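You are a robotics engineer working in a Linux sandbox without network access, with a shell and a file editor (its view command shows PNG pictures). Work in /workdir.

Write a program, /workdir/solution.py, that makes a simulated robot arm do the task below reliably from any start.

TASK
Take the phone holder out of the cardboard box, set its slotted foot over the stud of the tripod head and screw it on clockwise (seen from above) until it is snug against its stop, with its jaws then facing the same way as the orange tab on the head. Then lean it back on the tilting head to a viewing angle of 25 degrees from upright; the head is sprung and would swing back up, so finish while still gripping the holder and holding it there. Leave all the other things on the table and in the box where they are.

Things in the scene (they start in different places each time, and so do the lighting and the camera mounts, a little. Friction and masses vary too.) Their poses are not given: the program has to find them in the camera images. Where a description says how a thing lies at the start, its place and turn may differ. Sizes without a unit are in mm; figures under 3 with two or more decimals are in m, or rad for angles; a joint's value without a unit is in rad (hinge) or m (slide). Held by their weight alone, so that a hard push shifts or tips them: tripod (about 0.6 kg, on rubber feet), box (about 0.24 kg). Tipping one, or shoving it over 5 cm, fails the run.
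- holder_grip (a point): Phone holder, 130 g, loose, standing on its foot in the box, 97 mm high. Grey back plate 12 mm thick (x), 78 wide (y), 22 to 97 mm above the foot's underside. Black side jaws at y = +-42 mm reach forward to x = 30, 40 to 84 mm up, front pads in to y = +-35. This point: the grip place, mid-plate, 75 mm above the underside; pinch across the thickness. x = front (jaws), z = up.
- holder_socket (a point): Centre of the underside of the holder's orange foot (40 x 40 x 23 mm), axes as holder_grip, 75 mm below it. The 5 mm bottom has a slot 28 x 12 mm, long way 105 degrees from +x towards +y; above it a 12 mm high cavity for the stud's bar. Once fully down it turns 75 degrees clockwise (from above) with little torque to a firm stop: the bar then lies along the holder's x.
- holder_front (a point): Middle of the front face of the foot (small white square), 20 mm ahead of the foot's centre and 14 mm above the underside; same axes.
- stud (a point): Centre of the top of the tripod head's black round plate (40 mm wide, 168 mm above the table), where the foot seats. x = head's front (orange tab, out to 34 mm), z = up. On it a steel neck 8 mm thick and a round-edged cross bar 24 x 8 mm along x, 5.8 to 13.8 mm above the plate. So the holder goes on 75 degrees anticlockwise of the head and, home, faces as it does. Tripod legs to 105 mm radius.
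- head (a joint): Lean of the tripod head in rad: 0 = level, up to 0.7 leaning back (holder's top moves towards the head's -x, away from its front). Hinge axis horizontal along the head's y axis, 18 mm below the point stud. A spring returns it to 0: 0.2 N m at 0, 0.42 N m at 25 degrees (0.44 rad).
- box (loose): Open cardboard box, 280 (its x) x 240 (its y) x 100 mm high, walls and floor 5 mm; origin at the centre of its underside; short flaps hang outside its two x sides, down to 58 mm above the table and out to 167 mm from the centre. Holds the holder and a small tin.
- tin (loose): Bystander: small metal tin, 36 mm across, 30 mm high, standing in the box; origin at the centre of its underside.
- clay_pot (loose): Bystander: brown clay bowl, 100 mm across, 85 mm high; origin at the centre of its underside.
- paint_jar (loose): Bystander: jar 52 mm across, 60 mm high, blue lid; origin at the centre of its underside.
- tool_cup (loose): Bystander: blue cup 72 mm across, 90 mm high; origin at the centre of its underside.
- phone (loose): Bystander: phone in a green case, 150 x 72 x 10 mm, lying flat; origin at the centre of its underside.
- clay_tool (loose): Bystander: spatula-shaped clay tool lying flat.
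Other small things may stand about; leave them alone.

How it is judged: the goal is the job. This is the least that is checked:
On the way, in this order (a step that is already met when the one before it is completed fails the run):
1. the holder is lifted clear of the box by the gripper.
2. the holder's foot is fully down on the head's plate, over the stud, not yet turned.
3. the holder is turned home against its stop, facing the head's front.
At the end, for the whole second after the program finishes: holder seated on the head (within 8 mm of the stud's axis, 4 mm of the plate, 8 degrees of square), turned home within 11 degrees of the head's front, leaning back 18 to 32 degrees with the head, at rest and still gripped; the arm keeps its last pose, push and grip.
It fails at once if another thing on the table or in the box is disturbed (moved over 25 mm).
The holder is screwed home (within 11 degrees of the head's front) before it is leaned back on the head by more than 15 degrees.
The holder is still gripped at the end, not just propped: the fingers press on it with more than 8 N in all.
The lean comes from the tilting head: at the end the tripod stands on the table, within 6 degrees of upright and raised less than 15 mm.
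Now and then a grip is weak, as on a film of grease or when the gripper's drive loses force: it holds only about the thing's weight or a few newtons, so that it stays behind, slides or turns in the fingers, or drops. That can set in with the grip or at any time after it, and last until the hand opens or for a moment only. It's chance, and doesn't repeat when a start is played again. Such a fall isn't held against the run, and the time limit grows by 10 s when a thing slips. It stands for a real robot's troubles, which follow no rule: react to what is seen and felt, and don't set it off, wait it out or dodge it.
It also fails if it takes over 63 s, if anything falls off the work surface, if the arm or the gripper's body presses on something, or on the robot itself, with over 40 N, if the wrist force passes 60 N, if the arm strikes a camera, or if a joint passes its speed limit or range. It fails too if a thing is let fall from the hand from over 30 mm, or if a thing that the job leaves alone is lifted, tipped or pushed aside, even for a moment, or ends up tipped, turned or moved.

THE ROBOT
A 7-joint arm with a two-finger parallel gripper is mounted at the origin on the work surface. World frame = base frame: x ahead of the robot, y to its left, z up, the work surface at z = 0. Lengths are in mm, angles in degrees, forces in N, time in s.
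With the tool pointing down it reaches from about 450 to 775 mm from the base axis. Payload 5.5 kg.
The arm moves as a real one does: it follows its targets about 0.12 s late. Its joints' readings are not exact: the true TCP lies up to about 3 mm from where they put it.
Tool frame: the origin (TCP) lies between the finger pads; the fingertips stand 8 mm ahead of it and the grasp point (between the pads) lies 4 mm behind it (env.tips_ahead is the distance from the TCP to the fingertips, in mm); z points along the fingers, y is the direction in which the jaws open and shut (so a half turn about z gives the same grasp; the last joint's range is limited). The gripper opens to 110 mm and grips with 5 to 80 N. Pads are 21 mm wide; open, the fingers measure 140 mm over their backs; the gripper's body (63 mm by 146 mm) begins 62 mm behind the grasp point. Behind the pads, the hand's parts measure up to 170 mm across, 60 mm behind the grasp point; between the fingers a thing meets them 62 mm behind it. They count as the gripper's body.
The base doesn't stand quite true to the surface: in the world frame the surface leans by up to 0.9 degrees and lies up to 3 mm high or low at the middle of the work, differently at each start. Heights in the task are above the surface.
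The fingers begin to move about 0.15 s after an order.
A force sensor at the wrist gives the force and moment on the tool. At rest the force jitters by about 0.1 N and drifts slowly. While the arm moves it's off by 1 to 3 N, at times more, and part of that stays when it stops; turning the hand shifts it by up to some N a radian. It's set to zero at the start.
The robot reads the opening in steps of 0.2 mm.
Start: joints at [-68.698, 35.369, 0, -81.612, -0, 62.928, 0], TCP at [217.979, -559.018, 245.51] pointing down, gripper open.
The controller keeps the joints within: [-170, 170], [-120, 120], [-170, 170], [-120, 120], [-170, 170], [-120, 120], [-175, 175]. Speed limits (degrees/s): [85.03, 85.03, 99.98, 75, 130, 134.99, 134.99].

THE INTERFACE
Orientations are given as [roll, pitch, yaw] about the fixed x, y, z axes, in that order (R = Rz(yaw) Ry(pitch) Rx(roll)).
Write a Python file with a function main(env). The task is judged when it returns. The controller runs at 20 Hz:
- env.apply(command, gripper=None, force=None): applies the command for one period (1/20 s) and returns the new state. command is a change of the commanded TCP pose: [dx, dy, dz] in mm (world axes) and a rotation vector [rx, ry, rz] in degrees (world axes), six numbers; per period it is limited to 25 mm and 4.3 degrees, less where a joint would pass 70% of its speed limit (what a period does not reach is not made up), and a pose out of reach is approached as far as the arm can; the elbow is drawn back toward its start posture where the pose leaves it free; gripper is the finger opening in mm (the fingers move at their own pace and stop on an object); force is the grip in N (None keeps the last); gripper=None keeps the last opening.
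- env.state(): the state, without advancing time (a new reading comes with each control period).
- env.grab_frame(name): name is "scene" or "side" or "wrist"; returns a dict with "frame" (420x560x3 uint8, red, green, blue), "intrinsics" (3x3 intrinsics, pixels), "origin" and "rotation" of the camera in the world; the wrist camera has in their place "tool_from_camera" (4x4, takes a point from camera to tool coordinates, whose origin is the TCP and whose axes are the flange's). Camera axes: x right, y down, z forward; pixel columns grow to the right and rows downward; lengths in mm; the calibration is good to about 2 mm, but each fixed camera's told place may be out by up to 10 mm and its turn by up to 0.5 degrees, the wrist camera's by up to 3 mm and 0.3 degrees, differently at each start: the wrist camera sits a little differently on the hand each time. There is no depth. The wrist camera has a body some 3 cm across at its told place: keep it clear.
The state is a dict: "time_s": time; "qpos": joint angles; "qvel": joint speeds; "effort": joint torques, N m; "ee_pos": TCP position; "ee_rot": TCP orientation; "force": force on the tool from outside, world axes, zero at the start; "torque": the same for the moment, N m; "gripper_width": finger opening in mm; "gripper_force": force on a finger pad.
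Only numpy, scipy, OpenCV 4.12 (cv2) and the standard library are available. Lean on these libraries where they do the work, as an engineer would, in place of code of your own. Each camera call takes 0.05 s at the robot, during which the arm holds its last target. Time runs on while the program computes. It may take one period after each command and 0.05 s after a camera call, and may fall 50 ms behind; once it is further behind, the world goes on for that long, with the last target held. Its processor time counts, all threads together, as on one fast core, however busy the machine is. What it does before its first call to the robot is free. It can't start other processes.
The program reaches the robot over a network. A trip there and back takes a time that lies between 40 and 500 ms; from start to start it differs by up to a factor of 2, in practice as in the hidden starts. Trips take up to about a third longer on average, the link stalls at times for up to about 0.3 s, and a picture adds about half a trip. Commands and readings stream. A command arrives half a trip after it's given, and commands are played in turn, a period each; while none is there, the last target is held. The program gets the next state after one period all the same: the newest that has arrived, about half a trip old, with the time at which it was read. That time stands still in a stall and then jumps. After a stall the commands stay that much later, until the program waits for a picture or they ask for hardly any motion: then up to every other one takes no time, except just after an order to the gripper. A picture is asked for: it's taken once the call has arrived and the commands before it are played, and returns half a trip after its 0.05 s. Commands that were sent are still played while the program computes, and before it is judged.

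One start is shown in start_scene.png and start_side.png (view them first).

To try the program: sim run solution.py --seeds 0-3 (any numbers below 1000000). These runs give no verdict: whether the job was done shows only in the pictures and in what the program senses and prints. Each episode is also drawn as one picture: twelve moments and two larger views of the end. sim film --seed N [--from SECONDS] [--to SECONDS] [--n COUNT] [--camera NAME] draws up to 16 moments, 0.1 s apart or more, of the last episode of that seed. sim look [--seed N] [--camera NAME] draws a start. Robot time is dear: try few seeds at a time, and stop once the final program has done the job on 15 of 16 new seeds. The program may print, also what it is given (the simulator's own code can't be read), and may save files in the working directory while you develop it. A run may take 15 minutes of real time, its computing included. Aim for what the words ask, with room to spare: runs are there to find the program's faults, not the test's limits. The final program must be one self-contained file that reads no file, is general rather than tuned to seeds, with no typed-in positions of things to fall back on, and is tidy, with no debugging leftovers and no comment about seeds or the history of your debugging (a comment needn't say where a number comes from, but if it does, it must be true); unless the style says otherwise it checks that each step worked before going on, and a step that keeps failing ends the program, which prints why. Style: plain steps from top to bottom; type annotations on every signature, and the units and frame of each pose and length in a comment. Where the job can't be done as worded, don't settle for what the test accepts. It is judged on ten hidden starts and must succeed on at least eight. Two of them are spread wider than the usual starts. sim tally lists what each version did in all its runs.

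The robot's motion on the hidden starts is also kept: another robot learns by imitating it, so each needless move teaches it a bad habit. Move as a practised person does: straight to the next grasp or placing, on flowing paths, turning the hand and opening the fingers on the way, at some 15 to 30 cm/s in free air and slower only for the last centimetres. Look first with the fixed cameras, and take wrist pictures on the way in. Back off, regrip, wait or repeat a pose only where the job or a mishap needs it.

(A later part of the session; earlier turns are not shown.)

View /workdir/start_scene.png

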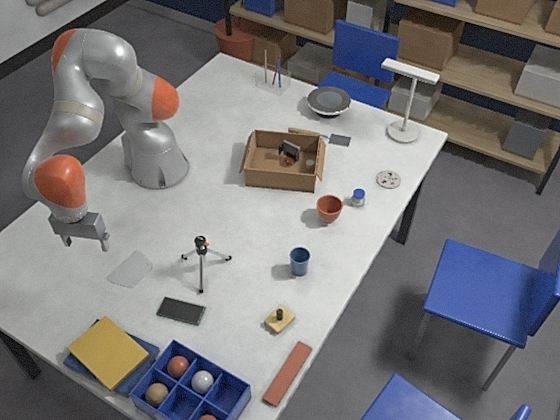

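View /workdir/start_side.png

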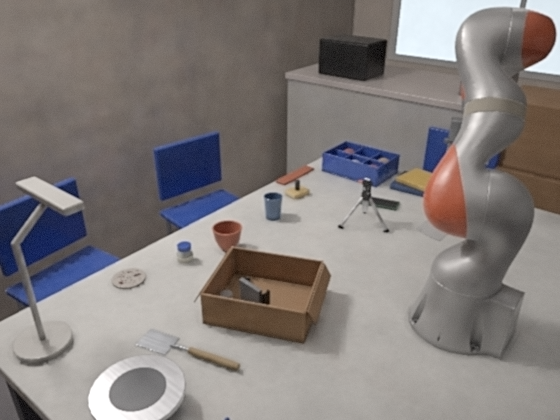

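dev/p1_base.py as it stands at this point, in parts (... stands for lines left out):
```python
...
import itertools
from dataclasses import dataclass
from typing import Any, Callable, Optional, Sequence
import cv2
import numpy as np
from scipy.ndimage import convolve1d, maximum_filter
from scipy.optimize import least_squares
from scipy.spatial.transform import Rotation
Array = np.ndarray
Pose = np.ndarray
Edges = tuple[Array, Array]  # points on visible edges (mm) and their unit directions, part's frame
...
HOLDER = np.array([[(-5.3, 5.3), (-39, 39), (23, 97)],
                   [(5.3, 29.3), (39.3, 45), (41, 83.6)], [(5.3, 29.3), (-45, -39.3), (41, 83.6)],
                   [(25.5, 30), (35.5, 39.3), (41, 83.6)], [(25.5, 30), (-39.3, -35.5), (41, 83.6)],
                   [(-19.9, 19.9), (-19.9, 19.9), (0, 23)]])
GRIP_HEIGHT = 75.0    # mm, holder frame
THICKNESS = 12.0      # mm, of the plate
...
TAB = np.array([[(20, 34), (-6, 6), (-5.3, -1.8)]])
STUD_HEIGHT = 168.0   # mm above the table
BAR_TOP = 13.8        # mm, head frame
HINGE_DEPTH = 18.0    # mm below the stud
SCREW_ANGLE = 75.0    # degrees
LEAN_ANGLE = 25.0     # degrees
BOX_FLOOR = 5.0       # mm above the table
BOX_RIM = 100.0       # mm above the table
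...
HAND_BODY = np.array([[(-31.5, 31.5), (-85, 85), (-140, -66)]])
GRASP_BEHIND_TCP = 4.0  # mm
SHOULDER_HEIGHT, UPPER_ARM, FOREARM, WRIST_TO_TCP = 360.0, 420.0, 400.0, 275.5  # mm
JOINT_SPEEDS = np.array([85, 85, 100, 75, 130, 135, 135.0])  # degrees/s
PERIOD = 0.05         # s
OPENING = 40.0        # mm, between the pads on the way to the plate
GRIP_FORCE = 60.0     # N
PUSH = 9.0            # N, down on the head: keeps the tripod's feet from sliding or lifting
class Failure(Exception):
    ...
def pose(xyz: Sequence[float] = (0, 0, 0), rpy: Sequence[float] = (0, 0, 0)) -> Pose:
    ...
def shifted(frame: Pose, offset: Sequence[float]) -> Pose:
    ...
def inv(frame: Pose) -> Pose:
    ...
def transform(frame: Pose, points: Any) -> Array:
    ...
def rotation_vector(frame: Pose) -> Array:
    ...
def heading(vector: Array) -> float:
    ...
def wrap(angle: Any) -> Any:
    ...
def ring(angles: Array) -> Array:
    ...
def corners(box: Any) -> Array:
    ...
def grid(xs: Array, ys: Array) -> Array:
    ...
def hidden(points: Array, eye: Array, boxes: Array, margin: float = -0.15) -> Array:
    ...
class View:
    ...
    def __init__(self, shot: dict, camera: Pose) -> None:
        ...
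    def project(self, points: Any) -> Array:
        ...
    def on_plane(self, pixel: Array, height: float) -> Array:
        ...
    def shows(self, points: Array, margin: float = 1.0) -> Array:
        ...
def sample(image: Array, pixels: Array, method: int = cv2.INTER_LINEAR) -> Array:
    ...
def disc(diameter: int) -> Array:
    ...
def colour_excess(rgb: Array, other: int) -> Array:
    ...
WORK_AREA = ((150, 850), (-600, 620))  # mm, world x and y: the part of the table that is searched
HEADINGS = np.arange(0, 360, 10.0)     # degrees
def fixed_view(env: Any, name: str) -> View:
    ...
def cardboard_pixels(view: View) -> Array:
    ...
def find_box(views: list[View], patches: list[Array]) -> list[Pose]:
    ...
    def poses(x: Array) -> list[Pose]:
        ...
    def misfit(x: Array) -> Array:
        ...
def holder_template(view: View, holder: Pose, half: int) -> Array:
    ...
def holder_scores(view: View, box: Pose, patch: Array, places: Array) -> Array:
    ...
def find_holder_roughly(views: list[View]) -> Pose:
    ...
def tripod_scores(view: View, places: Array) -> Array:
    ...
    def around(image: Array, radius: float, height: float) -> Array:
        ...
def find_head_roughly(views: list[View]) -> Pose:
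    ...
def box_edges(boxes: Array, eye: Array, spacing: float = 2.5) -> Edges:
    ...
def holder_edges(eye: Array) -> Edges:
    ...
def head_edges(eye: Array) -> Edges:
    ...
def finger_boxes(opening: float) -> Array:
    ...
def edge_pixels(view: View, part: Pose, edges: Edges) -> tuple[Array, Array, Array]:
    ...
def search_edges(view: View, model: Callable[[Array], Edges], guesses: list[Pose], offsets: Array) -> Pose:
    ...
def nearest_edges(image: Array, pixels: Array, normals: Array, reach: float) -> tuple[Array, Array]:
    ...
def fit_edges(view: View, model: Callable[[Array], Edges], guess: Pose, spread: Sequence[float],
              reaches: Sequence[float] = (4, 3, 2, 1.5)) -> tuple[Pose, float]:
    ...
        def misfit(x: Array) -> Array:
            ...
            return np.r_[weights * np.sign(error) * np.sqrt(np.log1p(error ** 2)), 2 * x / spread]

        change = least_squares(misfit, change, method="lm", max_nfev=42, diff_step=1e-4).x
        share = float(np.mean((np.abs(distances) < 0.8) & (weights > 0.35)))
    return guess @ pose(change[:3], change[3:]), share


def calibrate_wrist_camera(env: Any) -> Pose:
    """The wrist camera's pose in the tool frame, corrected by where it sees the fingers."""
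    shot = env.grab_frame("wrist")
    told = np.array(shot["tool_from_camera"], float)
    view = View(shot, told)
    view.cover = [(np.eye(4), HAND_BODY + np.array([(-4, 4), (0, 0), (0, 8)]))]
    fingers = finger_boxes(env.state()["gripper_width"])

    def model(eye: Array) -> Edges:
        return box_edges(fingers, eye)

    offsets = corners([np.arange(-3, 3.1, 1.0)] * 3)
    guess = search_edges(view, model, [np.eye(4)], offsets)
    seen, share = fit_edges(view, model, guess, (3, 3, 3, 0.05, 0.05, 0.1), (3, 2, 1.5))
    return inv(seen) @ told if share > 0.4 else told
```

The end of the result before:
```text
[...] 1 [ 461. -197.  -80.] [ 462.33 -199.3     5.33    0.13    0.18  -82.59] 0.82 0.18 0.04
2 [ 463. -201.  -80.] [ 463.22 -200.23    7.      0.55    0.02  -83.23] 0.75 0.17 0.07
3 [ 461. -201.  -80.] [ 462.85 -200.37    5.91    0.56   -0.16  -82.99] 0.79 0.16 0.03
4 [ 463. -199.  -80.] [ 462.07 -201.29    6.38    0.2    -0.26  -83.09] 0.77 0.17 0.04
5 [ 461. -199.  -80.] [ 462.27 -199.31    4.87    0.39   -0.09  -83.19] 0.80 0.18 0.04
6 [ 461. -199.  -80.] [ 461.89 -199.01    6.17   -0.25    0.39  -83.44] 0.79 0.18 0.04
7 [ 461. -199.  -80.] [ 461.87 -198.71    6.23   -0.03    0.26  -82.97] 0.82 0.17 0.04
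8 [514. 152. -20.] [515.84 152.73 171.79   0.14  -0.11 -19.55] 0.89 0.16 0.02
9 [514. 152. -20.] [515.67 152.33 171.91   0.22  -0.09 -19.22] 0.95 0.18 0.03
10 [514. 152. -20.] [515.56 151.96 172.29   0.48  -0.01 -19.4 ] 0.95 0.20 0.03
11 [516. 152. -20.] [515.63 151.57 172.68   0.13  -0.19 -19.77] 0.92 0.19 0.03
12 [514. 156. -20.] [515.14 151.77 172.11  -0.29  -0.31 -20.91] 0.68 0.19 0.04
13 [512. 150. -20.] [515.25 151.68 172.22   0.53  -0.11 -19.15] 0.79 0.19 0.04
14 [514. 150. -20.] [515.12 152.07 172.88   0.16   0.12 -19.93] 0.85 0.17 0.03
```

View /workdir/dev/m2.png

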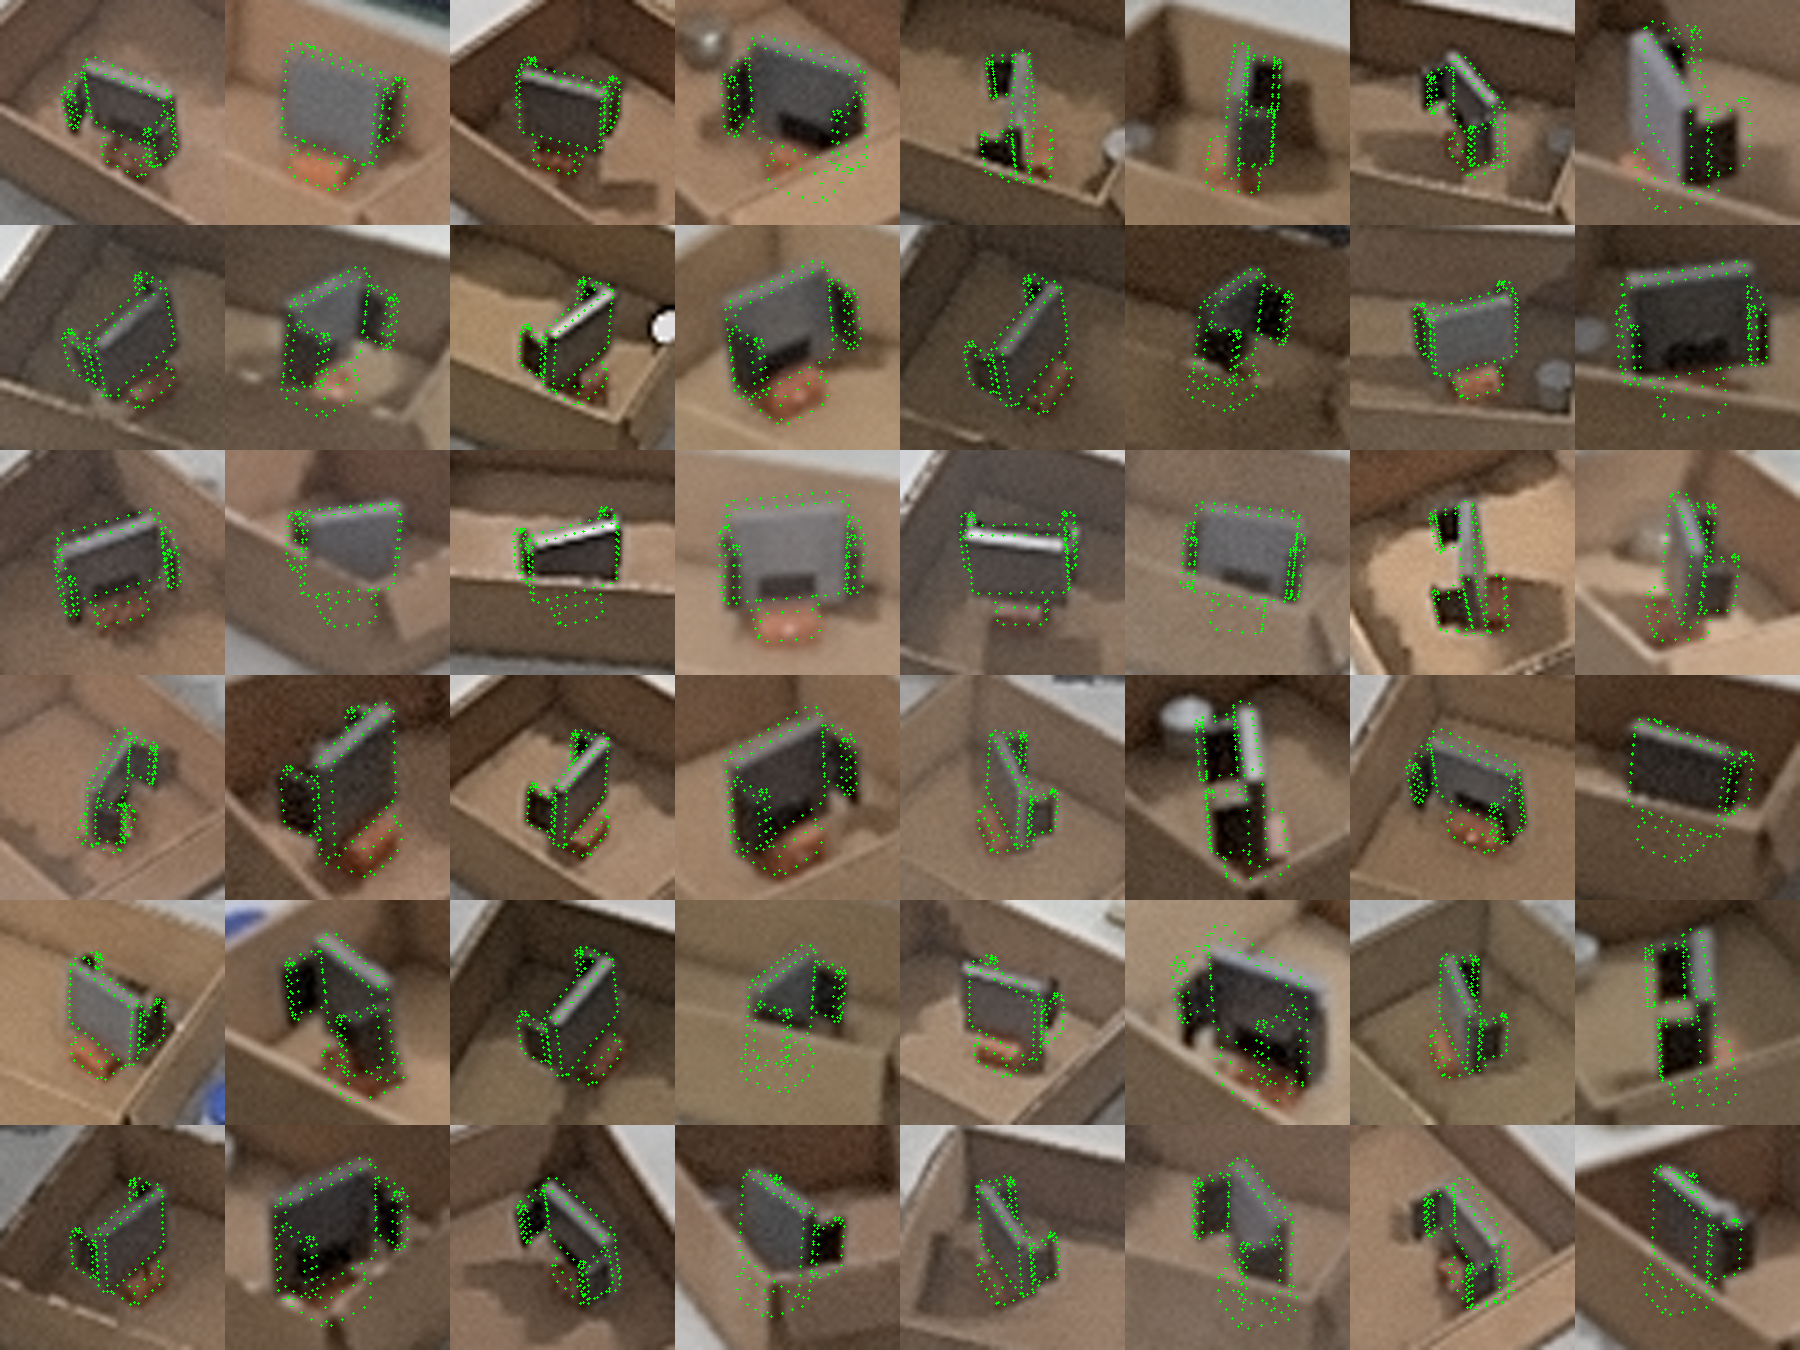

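```bash
cd /workdir; cat > dev/p2_arm.py <<'E'


# ---------------------------------------------------------------- the arm

def joint_angles(tools: Array) -> Array:
    """Joint angles (degrees), with the elbow straight up, for a series of TCP poses."""
    wrist = tools[:, :3, 3] - WRIST_TO_TCP * tools[:, :3, 2] - (0, 0, SHOULDER_HEIGHT)
    cosine = ((wrist ** 2).sum(1) - UPPER_ARM ** 2 - FOREARM ** 2) / (2 * UPPER_ARM * FOREARM)
    bend = np.arccos(np.clip(cosine, -1, 1))
    base = np.arctan2(wrist[:, 1], wrist[:, 0])
    shoulder = (np.arctan2(np.hypot(wrist[:, 0], wrist[:, 1]), wrist[:, 2])
                - np.arctan2(FOREARM * np.sin(bend), UPPER_ARM + FOREARM * np.cos(bend)))
    forearm = Rotation.from_euler("ZY", np.c_[base, shoulder + bend])
    hand = (forearm.inv() * Rotation.from_matrix(tools[:, :3, :3])).as_euler("ZYZ")
    return np.degrees(np.c_[base, shoulder, np.zeros_like(base), -bend, hand])


def overreach(tools: Sequence[Pose], last_joint: float = 172.0) -> float:
    """Degrees by which the worst joint leaves its comfortable range over TCP poses; <= 0 if none does."""
    joints = joint_angles(np.array(tools))
    low = (-160, -110, -1, -117, -110, 8, -last_joint)
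    high = (160, 110, 1, -25, 110, 115, last_joint)
    return float(np.maximum(low - joints, joints - high).max())


def polar(tool: Pose, twist_near: float) -> Array:
    """Radius (mm), bearing, height (mm), roll, pitch and twist (degrees) of a TCP pose.

    Twist is the hand's yaw against the bearing, which is roughly minus the last joint's angle. It
    is taken next to twist_near if the joint can turn that far, and the other way round if not.
    """
    roll, pitch, yaw = Rotation.from_matrix(tool[:3, :3] * (1, -1, -1)).as_euler("xyz", degrees=True)
    bearing = heading(tool[:3, 3])
    twist = twist_near + wrap(yaw - bearing - 180 - twist_near)
    if abs(twist) > max(abs(twist_near), 180) + 25:
        twist = wrap(twist)
    return np.array([np.hypot(*tool[:2, 3]), bearing, tool[2, 3], roll, pitch, twist])


def from_polar(rows: Array) -> Array:
    """TCP poses of rows of polar coordinates."""
    tools = np.tile(np.eye(4), (len(rows), 1, 1))
    angles = np.c_[rows[:, 3] + 180, rows[:, 4], rows[:, 5] + rows[:, 1] + 180]
    tools[:, :3, :3] = Rotation.from_euler("xyz", angles, degrees=True).as_matrix()
    tools[:, :3, 3] = ring(rows[:, 1]) * rows[:, :1] + np.outer(rows[:, 2], (0, 0, 1))
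    return tools


def trajectory(start: Array, legs: Sequence[tuple[Pose, float]], blend: float, turn_rate: float) -> Array:
    """One TCP pose per period from start (polar) through legs of (TCP pose, speed in mm/s).

    The path sweeps round the base. Starts, corners and stops are rounded over the blend time (s),
    and it slows where the hand would pass turn_rate (degrees/s) or a joint 60 % of its limit.
    """
    rows, speeds = [start], []
    for tool, speed in legs:
        end = polar(tool, rows[-1][5])
        count = 1 + int(np.abs((end - rows[-1]) / (15, 2, 15, 3, 3, 6)).max())
        rows += list(np.linspace(rows[-1], end, count + 1)[1:])
        speeds += [speed] * count
    tools = from_polar(np.array(rows))
    turns = Rotation.from_matrix(tools[:, :3, :3])
    durations = np.max([np.linalg.norm(np.diff(tools[:, :3, 3], axis=0), axis=1) / speeds,
                        np.degrees((turns[1:] * turns[:-1].inv()).magnitude()) / turn_rate,
                        (np.abs(wrap(np.diff(joint_angles(tools), axis=0))) / (0.6 * JOINT_SPEEDS)).max(1)], 0)
    times = np.r_[0, np.cumsum(durations)]
    half = int(round(blend / PERIOD / 2))
    ticks = np.arange(1 - half, np.ceil(times[-1] / PERIOD) + half + 1) * PERIOD
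    sharp = np.array([np.interp(ticks, times, column) for column in np.array(rows).T]).T
    window = np.hanning(2 * half + 3)[1:-1]
    return from_polar(convolve1d(sharp, window / window.sum(), axis=0, mode="nearest"))


class Arm:
    """Streams TCP poses to the robot and keeps its newest state."""

    def __init__(self, env: Any) -> None:
        self.env = env
        self.camera = calibrate_wrist_camera(env)  # tool frame
        self.state = env.state()
        self.target = self.measured()              # the commanded TCP pose

    def measured(self) -> Pose:
        """The TCP pose as read."""
        return pose(self.state["ee_pos"], self.state["ee_rot"])

    def send(self, tool: Pose, opening: Optional[float] = None, force: Optional[float] = None) -> None:
        """Command a TCP pose, and perhaps an opening (mm) and a grip (N), for one period."""
        change = np.r_[tool[:3, 3] - self.target[:3, 3], rotation_vector(tool @ inv(self.target))]
        self.state = self.env.apply(change, gripper=opening, force=force)
        self.target = tool

    def wait(self, seconds: float, opening: Optional[float] = None, force: Optional[float] = None) -> None:
        self.send(self.target, opening, force)
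        for _ in range(round(seconds / PERIOD) - 1):
            self.send(self.target)

    def path(self, legs: Sequence[tuple[Pose, float]], blend: float = 0.5, turn_rate: float = 80.0) -> Array:
        """TCP poses from the commanded one through legs of (TCP pose, speed in mm/s)."""
        return trajectory(polar(self.target, -self.state["qpos"][6]), legs, blend, turn_rate)

    def move(self, legs: Sequence[tuple[Pose, float]], opening: Optional[float] = None,
             blend: float = 0.5) -> None:
        """Move through legs of (TCP pose, speed in mm/s), setting the opening (mm) on the way."""
        for tool in self.path(legs, blend):
            self.send(tool, opening)
            opening = None

    def look(self) -> View:
        """A wrist picture, with the hand itself as its cover."""
        self.wait(0.1)
        shot = self.env.grab_frame("wrist")
        self.state = self.env.state()
        tool = self.measured()
        lag = inv(tool) @ self.target
        if np.linalg.norm(lag[:3, 3]) > 1.5 or np.linalg.norm(rotation_vector(lag)) > 0.7:
            self.target = tool  # the controller has cut some of the commands short
        view = View(shot, tool @ self.camera)
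        view.cover = [(tool, np.vstack([HAND_BODY, finger_boxes(self.state["gripper_width"])]))]
        return view


# ---------------------------------------------------------------- choosing the grasp

def grasp_pose(side: int, tilt: float) -> Pose:
    """TCP pose (holder frame) that pinches the plate at its grip place.

    side: +1 has the wrist camera over the holder's -y edge, -1 over its +y edge.
    tilt: degrees by which the hand leans about the pinch axis, towards the holder's -y.
    """
    return pose((0, 0, GRIP_HEIGHT), (tilt, 0, 0)) @ pose((0, 0, -GRASP_BEHIND_TCP), (180, 0, 90 * side))


def backed_off(tool: Pose, distance: float) -> Pose:
    """The TCP pose drawn back along the fingers by a distance (mm)."""
    return tool @ pose((0, 0, -distance))


def on_head(head: Pose, turn: float = 0.0, lean: float = 0.0) -> Pose:
    """Pose of the seated holder, turned anticlockwise from home and leaned back (degrees)."""
    return head @ pose((0, 0, -HINGE_DEPTH), (0, -lean, 0)) @ pose((0, 0, HINGE_DEPTH), (0, 0, turn))


def lean_overreach(head: Pose, grasp: Pose) -> float:
    """Overreach (degrees) in leaning the holder back with a grasp (TCP pose, holder frame)."""
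    return overreach([on_head(head, 0, lean) @ grasp for lean in (0, LEAN_ANGLE)])


def pick_pose(holder: Pose, grasp: Pose) -> Pose:
    """TCP pose for a grasp (holder frame).

    The last joint lacks 10 degrees of a full turn. In that gap the hand stops a little short,
    and the closing fingers turn the holder square.
    """
    tools = np.array([holder @ pose(rpy=(0, 0, turn)) @ grasp for turn in (0, 3, -3, 6, -6, 9, -9)])
    return tools[np.argmax(np.abs(joint_angles(tools)[:, 6]) < 173)]


def choose_grasp(arm: Arm, holder: Pose, head: Pose) -> tuple[int, float]:
    """Side and tilt of the most upright grasp that does the job with the least wrist turning.

    Leaning back draws the wrist towards the base, often further than the elbow bends. A hand
    tilted about the pinch axis keeps the wrist out. If no one grasp serves for picking and for
    leaning, this is the best for picking and screwing, and the hand shifts its grip afterwards.
    """
    bulk = np.vstack([corners(HAND_BODY[0]), arm.camera[:3, 3] + corners([(-15, 15)] * 3)])  # mm, tool frame

    def cost(option: tuple[int, float]) -> float:
        side, tilt = option
        grasp = grasp_pose(side, tilt)
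        pick = pick_pose(holder, grasp)
        screw = [on_head(head, turn) @ grasp for turn in (SCREW_ANGLE, SCREW_ANGLE / 2, -6)]
        stops = [polar(tool, 0) for tool in (arm.target, backed_off(pick, 85), pick, shifted(pick, (0, 0, 130)))]
        stops.append(polar(shifted(screw[0], (0, 0, 45)), 0))
        on_the_way = from_polar(np.vstack([np.linspace(*stops[:2], 6)[1:], np.linspace(*stops[3:], 6)]))
        strain = max(overreach(screw), overreach([pick, *on_the_way], 180))
        points = transform(pick, bulk)
        low = points[:, 2] < head[2, 3] + 30
        crowding = max(BOX_RIM + 12 - points[:, 2].min(),
                       60 - np.linalg.norm(points[low, :2] - head[:2, 3], axis=1).min(initial=60))
        turning = abs(stops[1][5] - stops[0][5]) + abs(stops[4][5] - stops[1][5])
        return (300 * max(strain, 0) + 300 * max(crowding, 0) + turning / 4 + 3 * abs(tilt)
                + 200 * (lean_overreach(head, grasp) > -0.3))

    return min(itertools.product((1, -1), np.arange(-32, 33, 4.0)), key=cost)


def choose_viewpoint(arm: Arm, head: Pose, grasp: Pose) -> Pose:
    """The TCP pose, on the way to the stud, from which the camera sees the head past the holder."""
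    above = shifted(on_head(head, SCREW_ANGLE), (0, 0, 45)) @ grasp
    probes = head[:3, 3] + np.vstack([ring(np.arange(0, 360, 30.0)) * radius for radius in (15, 34)])
    view = View({"frame": np.zeros((420, 560, 3)), "intrinsics": arm.intrinsics}, above @ arm.camera)
    view.cover = [(above, np.vstack([HAND_BODY, finger_boxes(THICKNESS)])), (above @ inv(grasp), HOLDER)]

    def cost(offset: Array) -> float:
        tool = shifted(above, offset)
        detour = np.linalg.norm(tool[:2, 3] - arm.target[:2, 3]) + 1.5 * np.linalg.norm(offset)
        slant = np.linalg.norm((view.eye + offset - head[:3, 3])[:2])
        return (detour + 0.8 * slant + 40 * (~view.shows(probes - offset, 2)).sum()
                + 100 * max(overreach([tool]), 0))

    offsets = [direction * radius for radius in (50, 65, 80) for direction in ring(np.arange(0, 360, 22.5))]
    return shifted(above, min(offsets, key=cost))
E
sed -i 's/        self.camera = calibrate_wrist_camera(env)  # tool frame/        shot = env.grab_frame("wrist")\n        self.intrinsics = shot["intrinsics"]\n        self.camera = calibrate_wrist_camera(shot, env.state()["gripper_width"])  # tool frame/' dev/p2_arm.py
python3 - <<'E'
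s=open('/workdir/dev/p1_base.py').read()
s=s.replace('''def calibrate_wrist_camera(env: Any) -> Pose:
    """The wrist camera's pose in the tool frame, corrected by where it sees the fingers."""
    shot = env.grab_frame("wrist")
''','''def calibrate_wrist_camera(shot: dict, opening: float) -> Pose:
    """The wrist camera's pose (tool frame), corrected by where it sees the fingers at an opening (mm)."""
''').replace('finger_boxes(env.state()["gripper_width"])','finger_boxes(opening)')
open('/workdir/dev/p1_base.py','w').write(s)
E
cat > dev/p3_exp.py <<'E'

def main(env):
    np.set_printoptions(suppress=True,precision=2,linewidth=200)
    show=lambda T: np.r_[T[:3,3],Rotation.from_matrix(T[:3,:3]).as_euler('xyz',degrees=True)]
    views=[fixed_view(env,n) for n in ('scene','side')]
    arm=Arm(env); holder=find_holder_roughly(views); head=find_head_roughly(views)
    side,tilt=choose_grasp(arm,holder,head); print('grasp',side,tilt,show(holder),show(head)); grasp=grasp_pose(side,tilt)
    hover=backed_off(pick_pose(holder,grasp),85)
    a=polar(arm.target,0);b=polar(hover,0);m=a+.75*(b-a);m[2]=max(m[2],225)
    arm.move([(from_polar(m[None])[0],280),(hover,250)],OPENING)
    v=arm.look()
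    g=search_edges(v,holder_edges,[holder@pose(rpy=(0,0,y)) for y in range(-20,21,5)],grid(*[np.arange(-36,37,2.)]*2).reshape(-1,3))
    holder,sh=fit_edges(v,holder_edges,g,(10,10,4,.5,.5,10)); print('holder',show(holder),sh,arm.state['time_s'])
    holder=pose(holder[:3,3],(0,0,heading(holder[:3,0])))
    pick=pick_pose(holder,grasp)
    arm.move([(backed_off(pick,40),200),(pick,120)],blend=.4)
    arm.wait(.7,0,15); print('grip',arm.state['gripper_width'],arm.state['gripper_force'])
    look=choose_viewpoint(arm,head,grasp); up=shifted(pick,(0,0,135))
    a=polar(up,0);b=polar(look,0);m=a+.5*(b-a);m[2]=b[2]
    arm.move([(up,250),(from_polar(m[None])[0],280),(look,250)])
    v=arm.look(); tool=arm.measured()
    H,sh=fit_edges(v,holder_edges,tool@inv(grasp),(.5,4,4,3,.4,.4)); g2=inv(H)@tool; print('inhand',show(grasp@inv(tool)@H),sh)
    v.cover.append((H,HOLDER))
    g=search_edges(v,head_edges,[head@pose(rpy=(0,0,y)) for y in range(-20,21,10)],grid(*[np.arange(-36,37,2.)]*2).reshape(-1,3))
    head,sh=fit_edges(v,head_edges,g,(10,10,4,.5,.5,10)); print('head',show(head),sh,arm.state['time_s'])
    head=pose(head[:3,3],(0,0,heading(head[:3,0])))
    seat=on_head(head,75)@g2
    arm.move([(shifted(seat,(0,0,24)),150),(shifted(seat,(0,0,16)),40),(shifted(seat,(0,0,3)),15)],blend=.4)
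    f0=arm.state['force'][2]
    for i in range(100):
        arm.send(shifted(arm.target,(0,0,-.1)))
        if arm.state['force'][2]-f0>14: break
    print('contact',arm.target[2,3]-seat[2,3],arm.state['force'])
    arm.wait(.6); print(arm.state['force'],arm.measured()[2,3]-seat[2,3])
    for i in range(30):
        arm.send(shifted(arm.target,(0,0,np.clip((arm.state['force'][2]-f0-9)*.01,-.1,.1))),None,60)
    dz=arm.target[2,3]-seat[2,3]; head=shifted(head,(0,0,dz))
    for t in np.r_[np.arange(75,6,-1.5),np.arange(6,-6,-.3)]: arm.send(on_head(head,t)@g2)
    arm.wait(.5)
    for t in np.arange(-6,-3,.3): arm.send(on_head(head,t)@g2)
    head=on_head(head,-3)
    if lean_overreach(head,g2)<1.5:
        for l in np.arange(0,25.1,.5): arm.send(on_head(head,0,l)@g2)
    arm.wait(.6); v=arm.look(); tool=arm.measured()
    H,sh=fit_edges(v,holder_edges,tool@inv(g2),(.5,4,4,3,2,2)); print('inhand',show(g2@inv(tool)@H),sh)
    env.grab_frame('side');env.grab_frame('scene')
E
cat > dev/rec.py <<'E'

_main = main
def main(env):
    import pickle, traceback
    np.set_printoptions(suppress=True,precision=2,linewidth=200)
    class Rec:
        tips_ahead=8.0
        def __init__(s): s.log=[]; s.shots=[]
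        def apply(s,c,gripper=None,force=None):
            if '_hook' in globals(): c,gripper,force=_hook(s,c,gripper,force)
            st=env.apply(c,gripper=gripper,force=force); s.log.append((np.array(c,float),gripper,force,st)); return st
        def state(s): return env.state()
        def grab_frame(s,n):
            f=env.grab_frame(n); s.shots.append((n,f,env.state(),len(s.log))); return f
    r=Rec()
    try: _main(r)
    except Exception: traceback.print_exc(); print(traceback.format_exc())
    finally:
        k='%.0f'%abs(r.shots[0][1]['origin'][0]*1000+r.shots[0][1]['origin'][1]*77777)
        pickle.dump((r.log,r.shots),open(f'/workdir/dev/runs/k{k}.pkl','wb')); print('KEY',k)
E
cat > dev/go.sh <<'E'
#!/bin/bash
# usage: go.sh seeds file...
cd /workdir; mkdir -p dev/runs; S=$1; shift; cat "$@" dev/rec.py > dev/run.py; sim run dev/run.py --seeds $S > dev/o.txt; grep -v KEY dev/o.txt
python3 - <<'P'
import re,os
for blk in re.split(r'\n(?=seed \d+:)',open('/workdir/dev/o.txt').read()):
    s=re.match(r'seed (\d+)',blk);k=re.search(r'KEY (\d+)',blk)
    if s and k: os.rename(f'/workdir/dev/runs/k{k[1]}.pkl',f'/workdir/dev/runs/{s[1]}.pkl')
P
E
chmod +x dev/go.sh
cat > dev/plot.py <<'E'
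import sys,pickle,numpy as np,cv2
def plot(seed,t0=0,W=1700):
    log,shots=pickle.load(open(f'/workdir/dev/runs/{seed}.pkl','rb'));S=[l[3] for l in log if l[3]['time_s']>=t0];g=lambda k:np.array([s[k] for s in S]);t=g('time_s')
    p=g('ee_pos');rows=[('force',g('force')),('torque',g('torque')),('width,gf',np.c_[np.minimum(g('gripper_width'),42),g('gripper_force')]),('z, speed',np.c_[p[:,2],np.r_[0,np.linalg.norm(np.diff(p,axis=0),axis=1)/np.maximum(np.diff(t),.03)]]),('q4 q6 q7',g('qpos')[:,[3,5,6]])]
    out=[]
    for n,y in rows:
        im=np.full((200,W,3),255,np.uint8);lo,hi=y.min(),y.max();X=lambda t_:(60+(t_-t[0])/(t[-1]-t[0])*(W-70));Y=lambda v:190-(v-lo)/(hi-lo+1e-9)*175
        for s in range(int(t[0])+1,int(t[-1])+1): cv2.line(im,(int(X(s)),0),(int(X(s)),200),(230,)*3);cv2.putText(im,str(s),(int(X(s)),198),0,.35,(0,0,0))
        for v in np.linspace(lo,hi,5): cv2.putText(im,'%.2f'%v,(0,int(Y(v))+3),0,.38,(0,0,0));cv2.line(im,(55,int(Y(v))),(W,int(Y(v))),(230,)*3)
        for c,col in zip(y.T,[(0,0,255),(0,160,0),(255,0,0)]): cv2.polylines(im,[np.c_[X(t),Y(c)].astype(np.int32)],False,col,1,16)
        cv2.putText(im,f'{seed} {n}',(70,14),0,.5,(0,0,0));out.append(im)
    return np.vstack(out)
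if __name__=='__main__':
    a=sys.argv[1:];t0=float(a[0]);cv2.imwrite('/workdir/dev/m1.png',np.hstack([plot(s,t0,1800//len(a[1:])) for s in a[1:]]))
E
dev/go.sh 0 dev/p1_base.py dev/p2_arm.py dev/p3_exp.py; python3 dev/plot.py 0 0
```

View /workdir/dev/m1.png

```text
seed 0: ran (24.67 s, 0.97 s of it while the program computed)
  peaks (forces smoothed over 0.04 s; joint_speed as a share of its limit): {'wrist_N': 29.91, 'joint_speed': 0.41}
  printed:
    grasp -1 0.0 [ 445.43 -181.22    5.      0.      0.    -90.  ] [502.5 167.5 168.    0.    0.  -20. ]
    holder [ 462.57 -198.67    6.78    0.1     0.34  -83.13] 0.7139175257731959 3.875
    grip 11.858 14.9951733648777
    inhand [-0.23  0.19  0.29  0.68 -0.08 -0.04] 0.7920792079207921
    head [515.41 151.45 171.33   0.03   0.01 -20.25] 0.9387755102040817 8.9083
    contact 1.000000000000142 [-1.31 -9.09 13.56]
    [ -1.45 -10.27  21.67] 1.6794507637429774
    inhand [-0.22  1.06  0.42  0.95  0.25 -0.08] 0.8159203980099502
seed 0 drawn, picture: /workdir/pics/film_31_0.png
1 run
```

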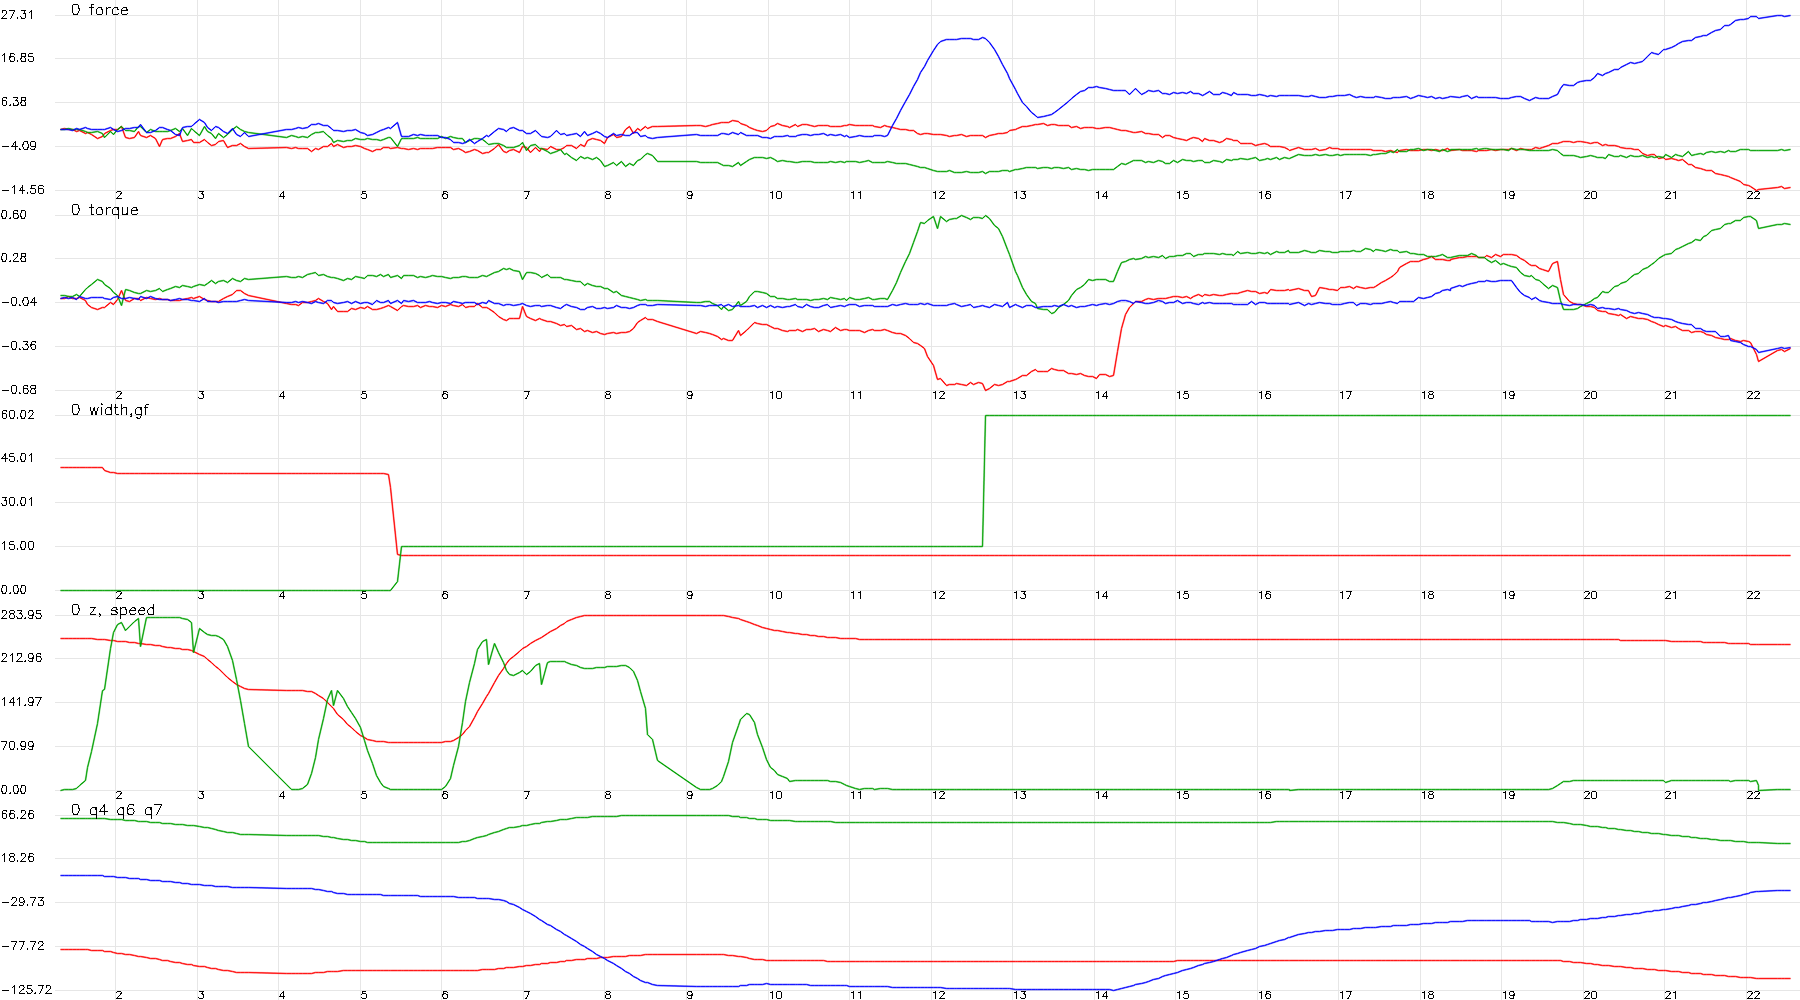

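View /workdir/pics/film_31_0.png

```bash
cd /workdir; python3 - <<'E'
import pickle,cv2,numpy as np
np.set_printoptions(suppress=True,precision=2,linewidth=200)
log,shots=pickle.load(open('dev/runs/0.pkl','rb'))
w=[cv2.resize(f['frame'][60:360,130:430,::-1],(600,600),interpolation=cv2.INTER_CUBIC) for n,f,s,i in shots if n=='wrist'][1:]
cv2.imwrite('dev/m2.png',np.hstack(w))
for c,g,f,s in log[::2]:
    if 11.2<s['time_s']<12.3 or 16.4<s['time_s']<20: print('%.2f'%s['time_s'],s['ee_pos'],s['ee_rot'][2].round(1),s['force'],np.round(s['torque'],3).tolist())
E
```

View /workdir/dev/m2.png

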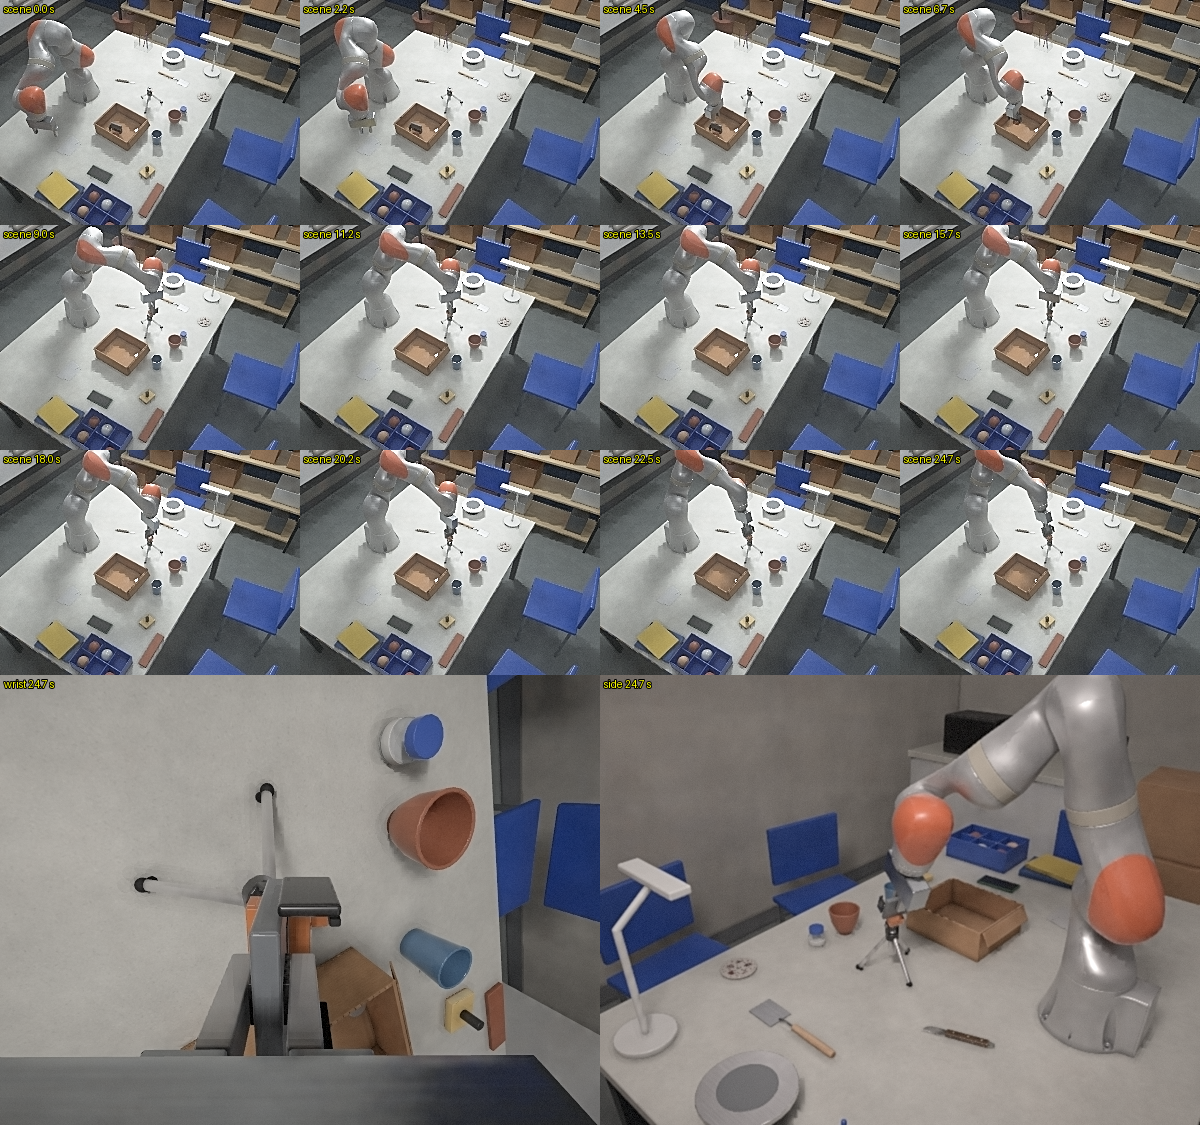

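```text
11.28 [515.02 152.07 244.7 ] -35.2 [ 0.77 -7.94 -1.66] [-0.233, -0.014, -0.065]
11.38 [515.02 152.08 244.5 ] -35.2 [ 0.5  -7.9  -1.62] [-0.245, -0.009, -0.071]
11.47 [515.02 152.08 244.33] -35.2 [ 0.52 -7.81 -1.54] [-0.241, -0.015, -0.065]
11.57 [515.06 152.09 244.2 ] -35.2 [ 0.22 -8.15  2.65] [-0.266, 0.109, -0.06]
11.68 [515.11 152.09 244.09] -35.2 [-0.15 -8.31  6.65] [-0.281, 0.264, -0.046]
11.78 [515.15 152.11 244.01] -35.2 [-0.44 -8.74 10.16] [-0.333, 0.401, -0.056]
11.88 [515.19 152.11 243.93] -35.2 [-1.31 -9.09 13.56] [-0.352, 0.548, -0.049]
11.96 [515.25 152.12 243.86] -35.2 [-1.15 -9.39 16.38] [-0.438, 0.564, -0.05]
12.08 [515.34 152.11 243.75] -35.2 [ -1.17 -10.14  20.2 ] [-0.601, 0.506, -0.062]
12.18 [515.38 152.09 243.71] -35.2 [ -1.44 -10.17  21.4 ] [-0.647, 0.553, -0.062]
12.28 [515.39 152.09 243.71] -35.2 [ -1.48 -10.35  21.48] [-0.637, 0.577, -0.046]
16.57 [516.   152.11 243.92] -103.2 [-4.87 -6.37  7.76] [0.051, 0.344, -0.058]
16.67 [516.03 152.06 243.91] -104.4 [-4.78 -6.28  8.01] [0.002, 0.33, -0.054]
16.77 [516.01 152.1  243.91] -105.1 [-5.03 -6.39  7.66] [0.07, 0.339, -0.039]
16.88 [516.02 152.08 243.91] -105.9 [-4.45 -6.35  7.89] [0.054, 0.335, -0.045]
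16.98 [516.03 152.08 243.91] -106.5 [-4.53 -6.16  8.02] [0.049, 0.327, -0.051]
17.07 [516.03 152.08 243.91] -107.0 [-4.84 -6.02  7.98] [0.073, 0.334, -0.048]
17.18 [516.04 152.08 243.91] -107.6 [-4.92 -5.98  7.92] [0.067, 0.344, -0.039]
17.27 [516.04 152.08 243.91] -108.2 [-4.93 -6.07  7.73] [0.071, 0.338, -0.05]
17.38 [516.05 152.07 243.91] -108.9 [-4.77 -6.27  7.69] [0.068, 0.346, -0.05]
17.45 [516.06 152.06 243.91] -109.3 [-5.16 -6.09  7.77] [0.082, 0.35, -0.047]
17.57 [516.07 152.06 243.92] -110.0 [-5.37 -5.79  7.45] [0.122, 0.332, -0.04]
17.67 [516.07 152.06 243.92] -110.6 [-5.37 -5.71  7.67] [0.162, 0.343, -0.042]
17.75 [516.07 152.08 243.92] -111.1 [-5.22 -5.28  7.53] [0.214, 0.325, -0.03]
17.88 [516.08 152.09 243.92] -111.8 [-5.01 -4.95  7.42] [0.258, 0.321, -0.034]
17.98 [516.09 152.09 243.92] -112.4 [-5.2  -4.74  7.93] [0.26, 0.315, -0.0]
18.08 [516.1  152.08 243.92] -113.1 [-4.77 -4.84  7.5 ] [0.282, 0.295, -0.002]
18.18 [516.1  152.08 243.91] -113.7 [-4.96 -5.19  7.34] [0.273, 0.299, 0.029]
18.27 [516.12 152.08 243.93] -114.2 [-5.11 -4.89  7.35] [0.275, 0.311, 0.048]
18.37 [516.12 152.07 243.92] -114.8 [-5.07 -5.2   7.77] [0.271, 0.293, 0.052]
18.48 [516.12 152.07 243.92] -115.4 [-4.94 -4.95  7.58] [0.294, 0.304, 0.083]
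18.57 [516.11 152.08 243.91] -115.8 [-5.22 -4.83  7.98] [0.295, 0.305, 0.095]
18.68 [516.12 152.07 243.92] -115.9 [-5.24 -4.72  7.77] [0.299, 0.306, 0.104]
18.78 [516.12 152.07 243.91] -115.9 [-5.02 -4.68  7.62] [0.289, 0.29, 0.111]
18.87 [516.13 152.08 243.92] -115.9 [-4.81 -4.82  7.62] [0.293, 0.257, 0.112]
18.98 [516.14 152.07 243.92] -115.9 [-4.77 -4.83  7.4 ] [0.301, 0.243, 0.122]
19.07 [516.14 152.07 243.92] -116.0 [-4.83 -5.08  7.42] [0.314, 0.232, 0.12]
19.18 [516.15 152.07 243.93] -115.9 [-5.01 -4.94  7.76] [0.303, 0.214, 0.072]
19.27 [516.15 152.07 243.92] -115.5 [-4.82 -4.9   7.45] [0.265, 0.16, 0.016]
19.37 [516.16 152.06 243.93] -114.9 [-4.78 -5.2   7.09] [0.232, 0.157, -0.016]
19.47 [516.17 152.06 243.92] -114.3 [-4.71 -5.22  7.42] [0.213, 0.123, -0.025]
19.57 [516.18 152.05 243.93] -113.7 [-3.84 -5.14  7.41] [0.185, 0.064, -0.042]
19.68 [515.65 152.24 243.9 ] -113.3 [-3.48 -5.04  8.26] [0.26, 0.069, -0.047]
19.75 [514.93 152.59 243.97] -113.3 [-2.89 -6.23 10.64] [0.021, -0.088, -0.053]
19.88 [513.12 153.38 243.99] -113.3 [-3.21 -6.35 10.52] [-0.043, -0.088, -0.054]
19.97 [511.95 153.9  243.95] -113.3 [-2.86 -6.77 11.42] [-0.057, -0.071, -0.054]
```

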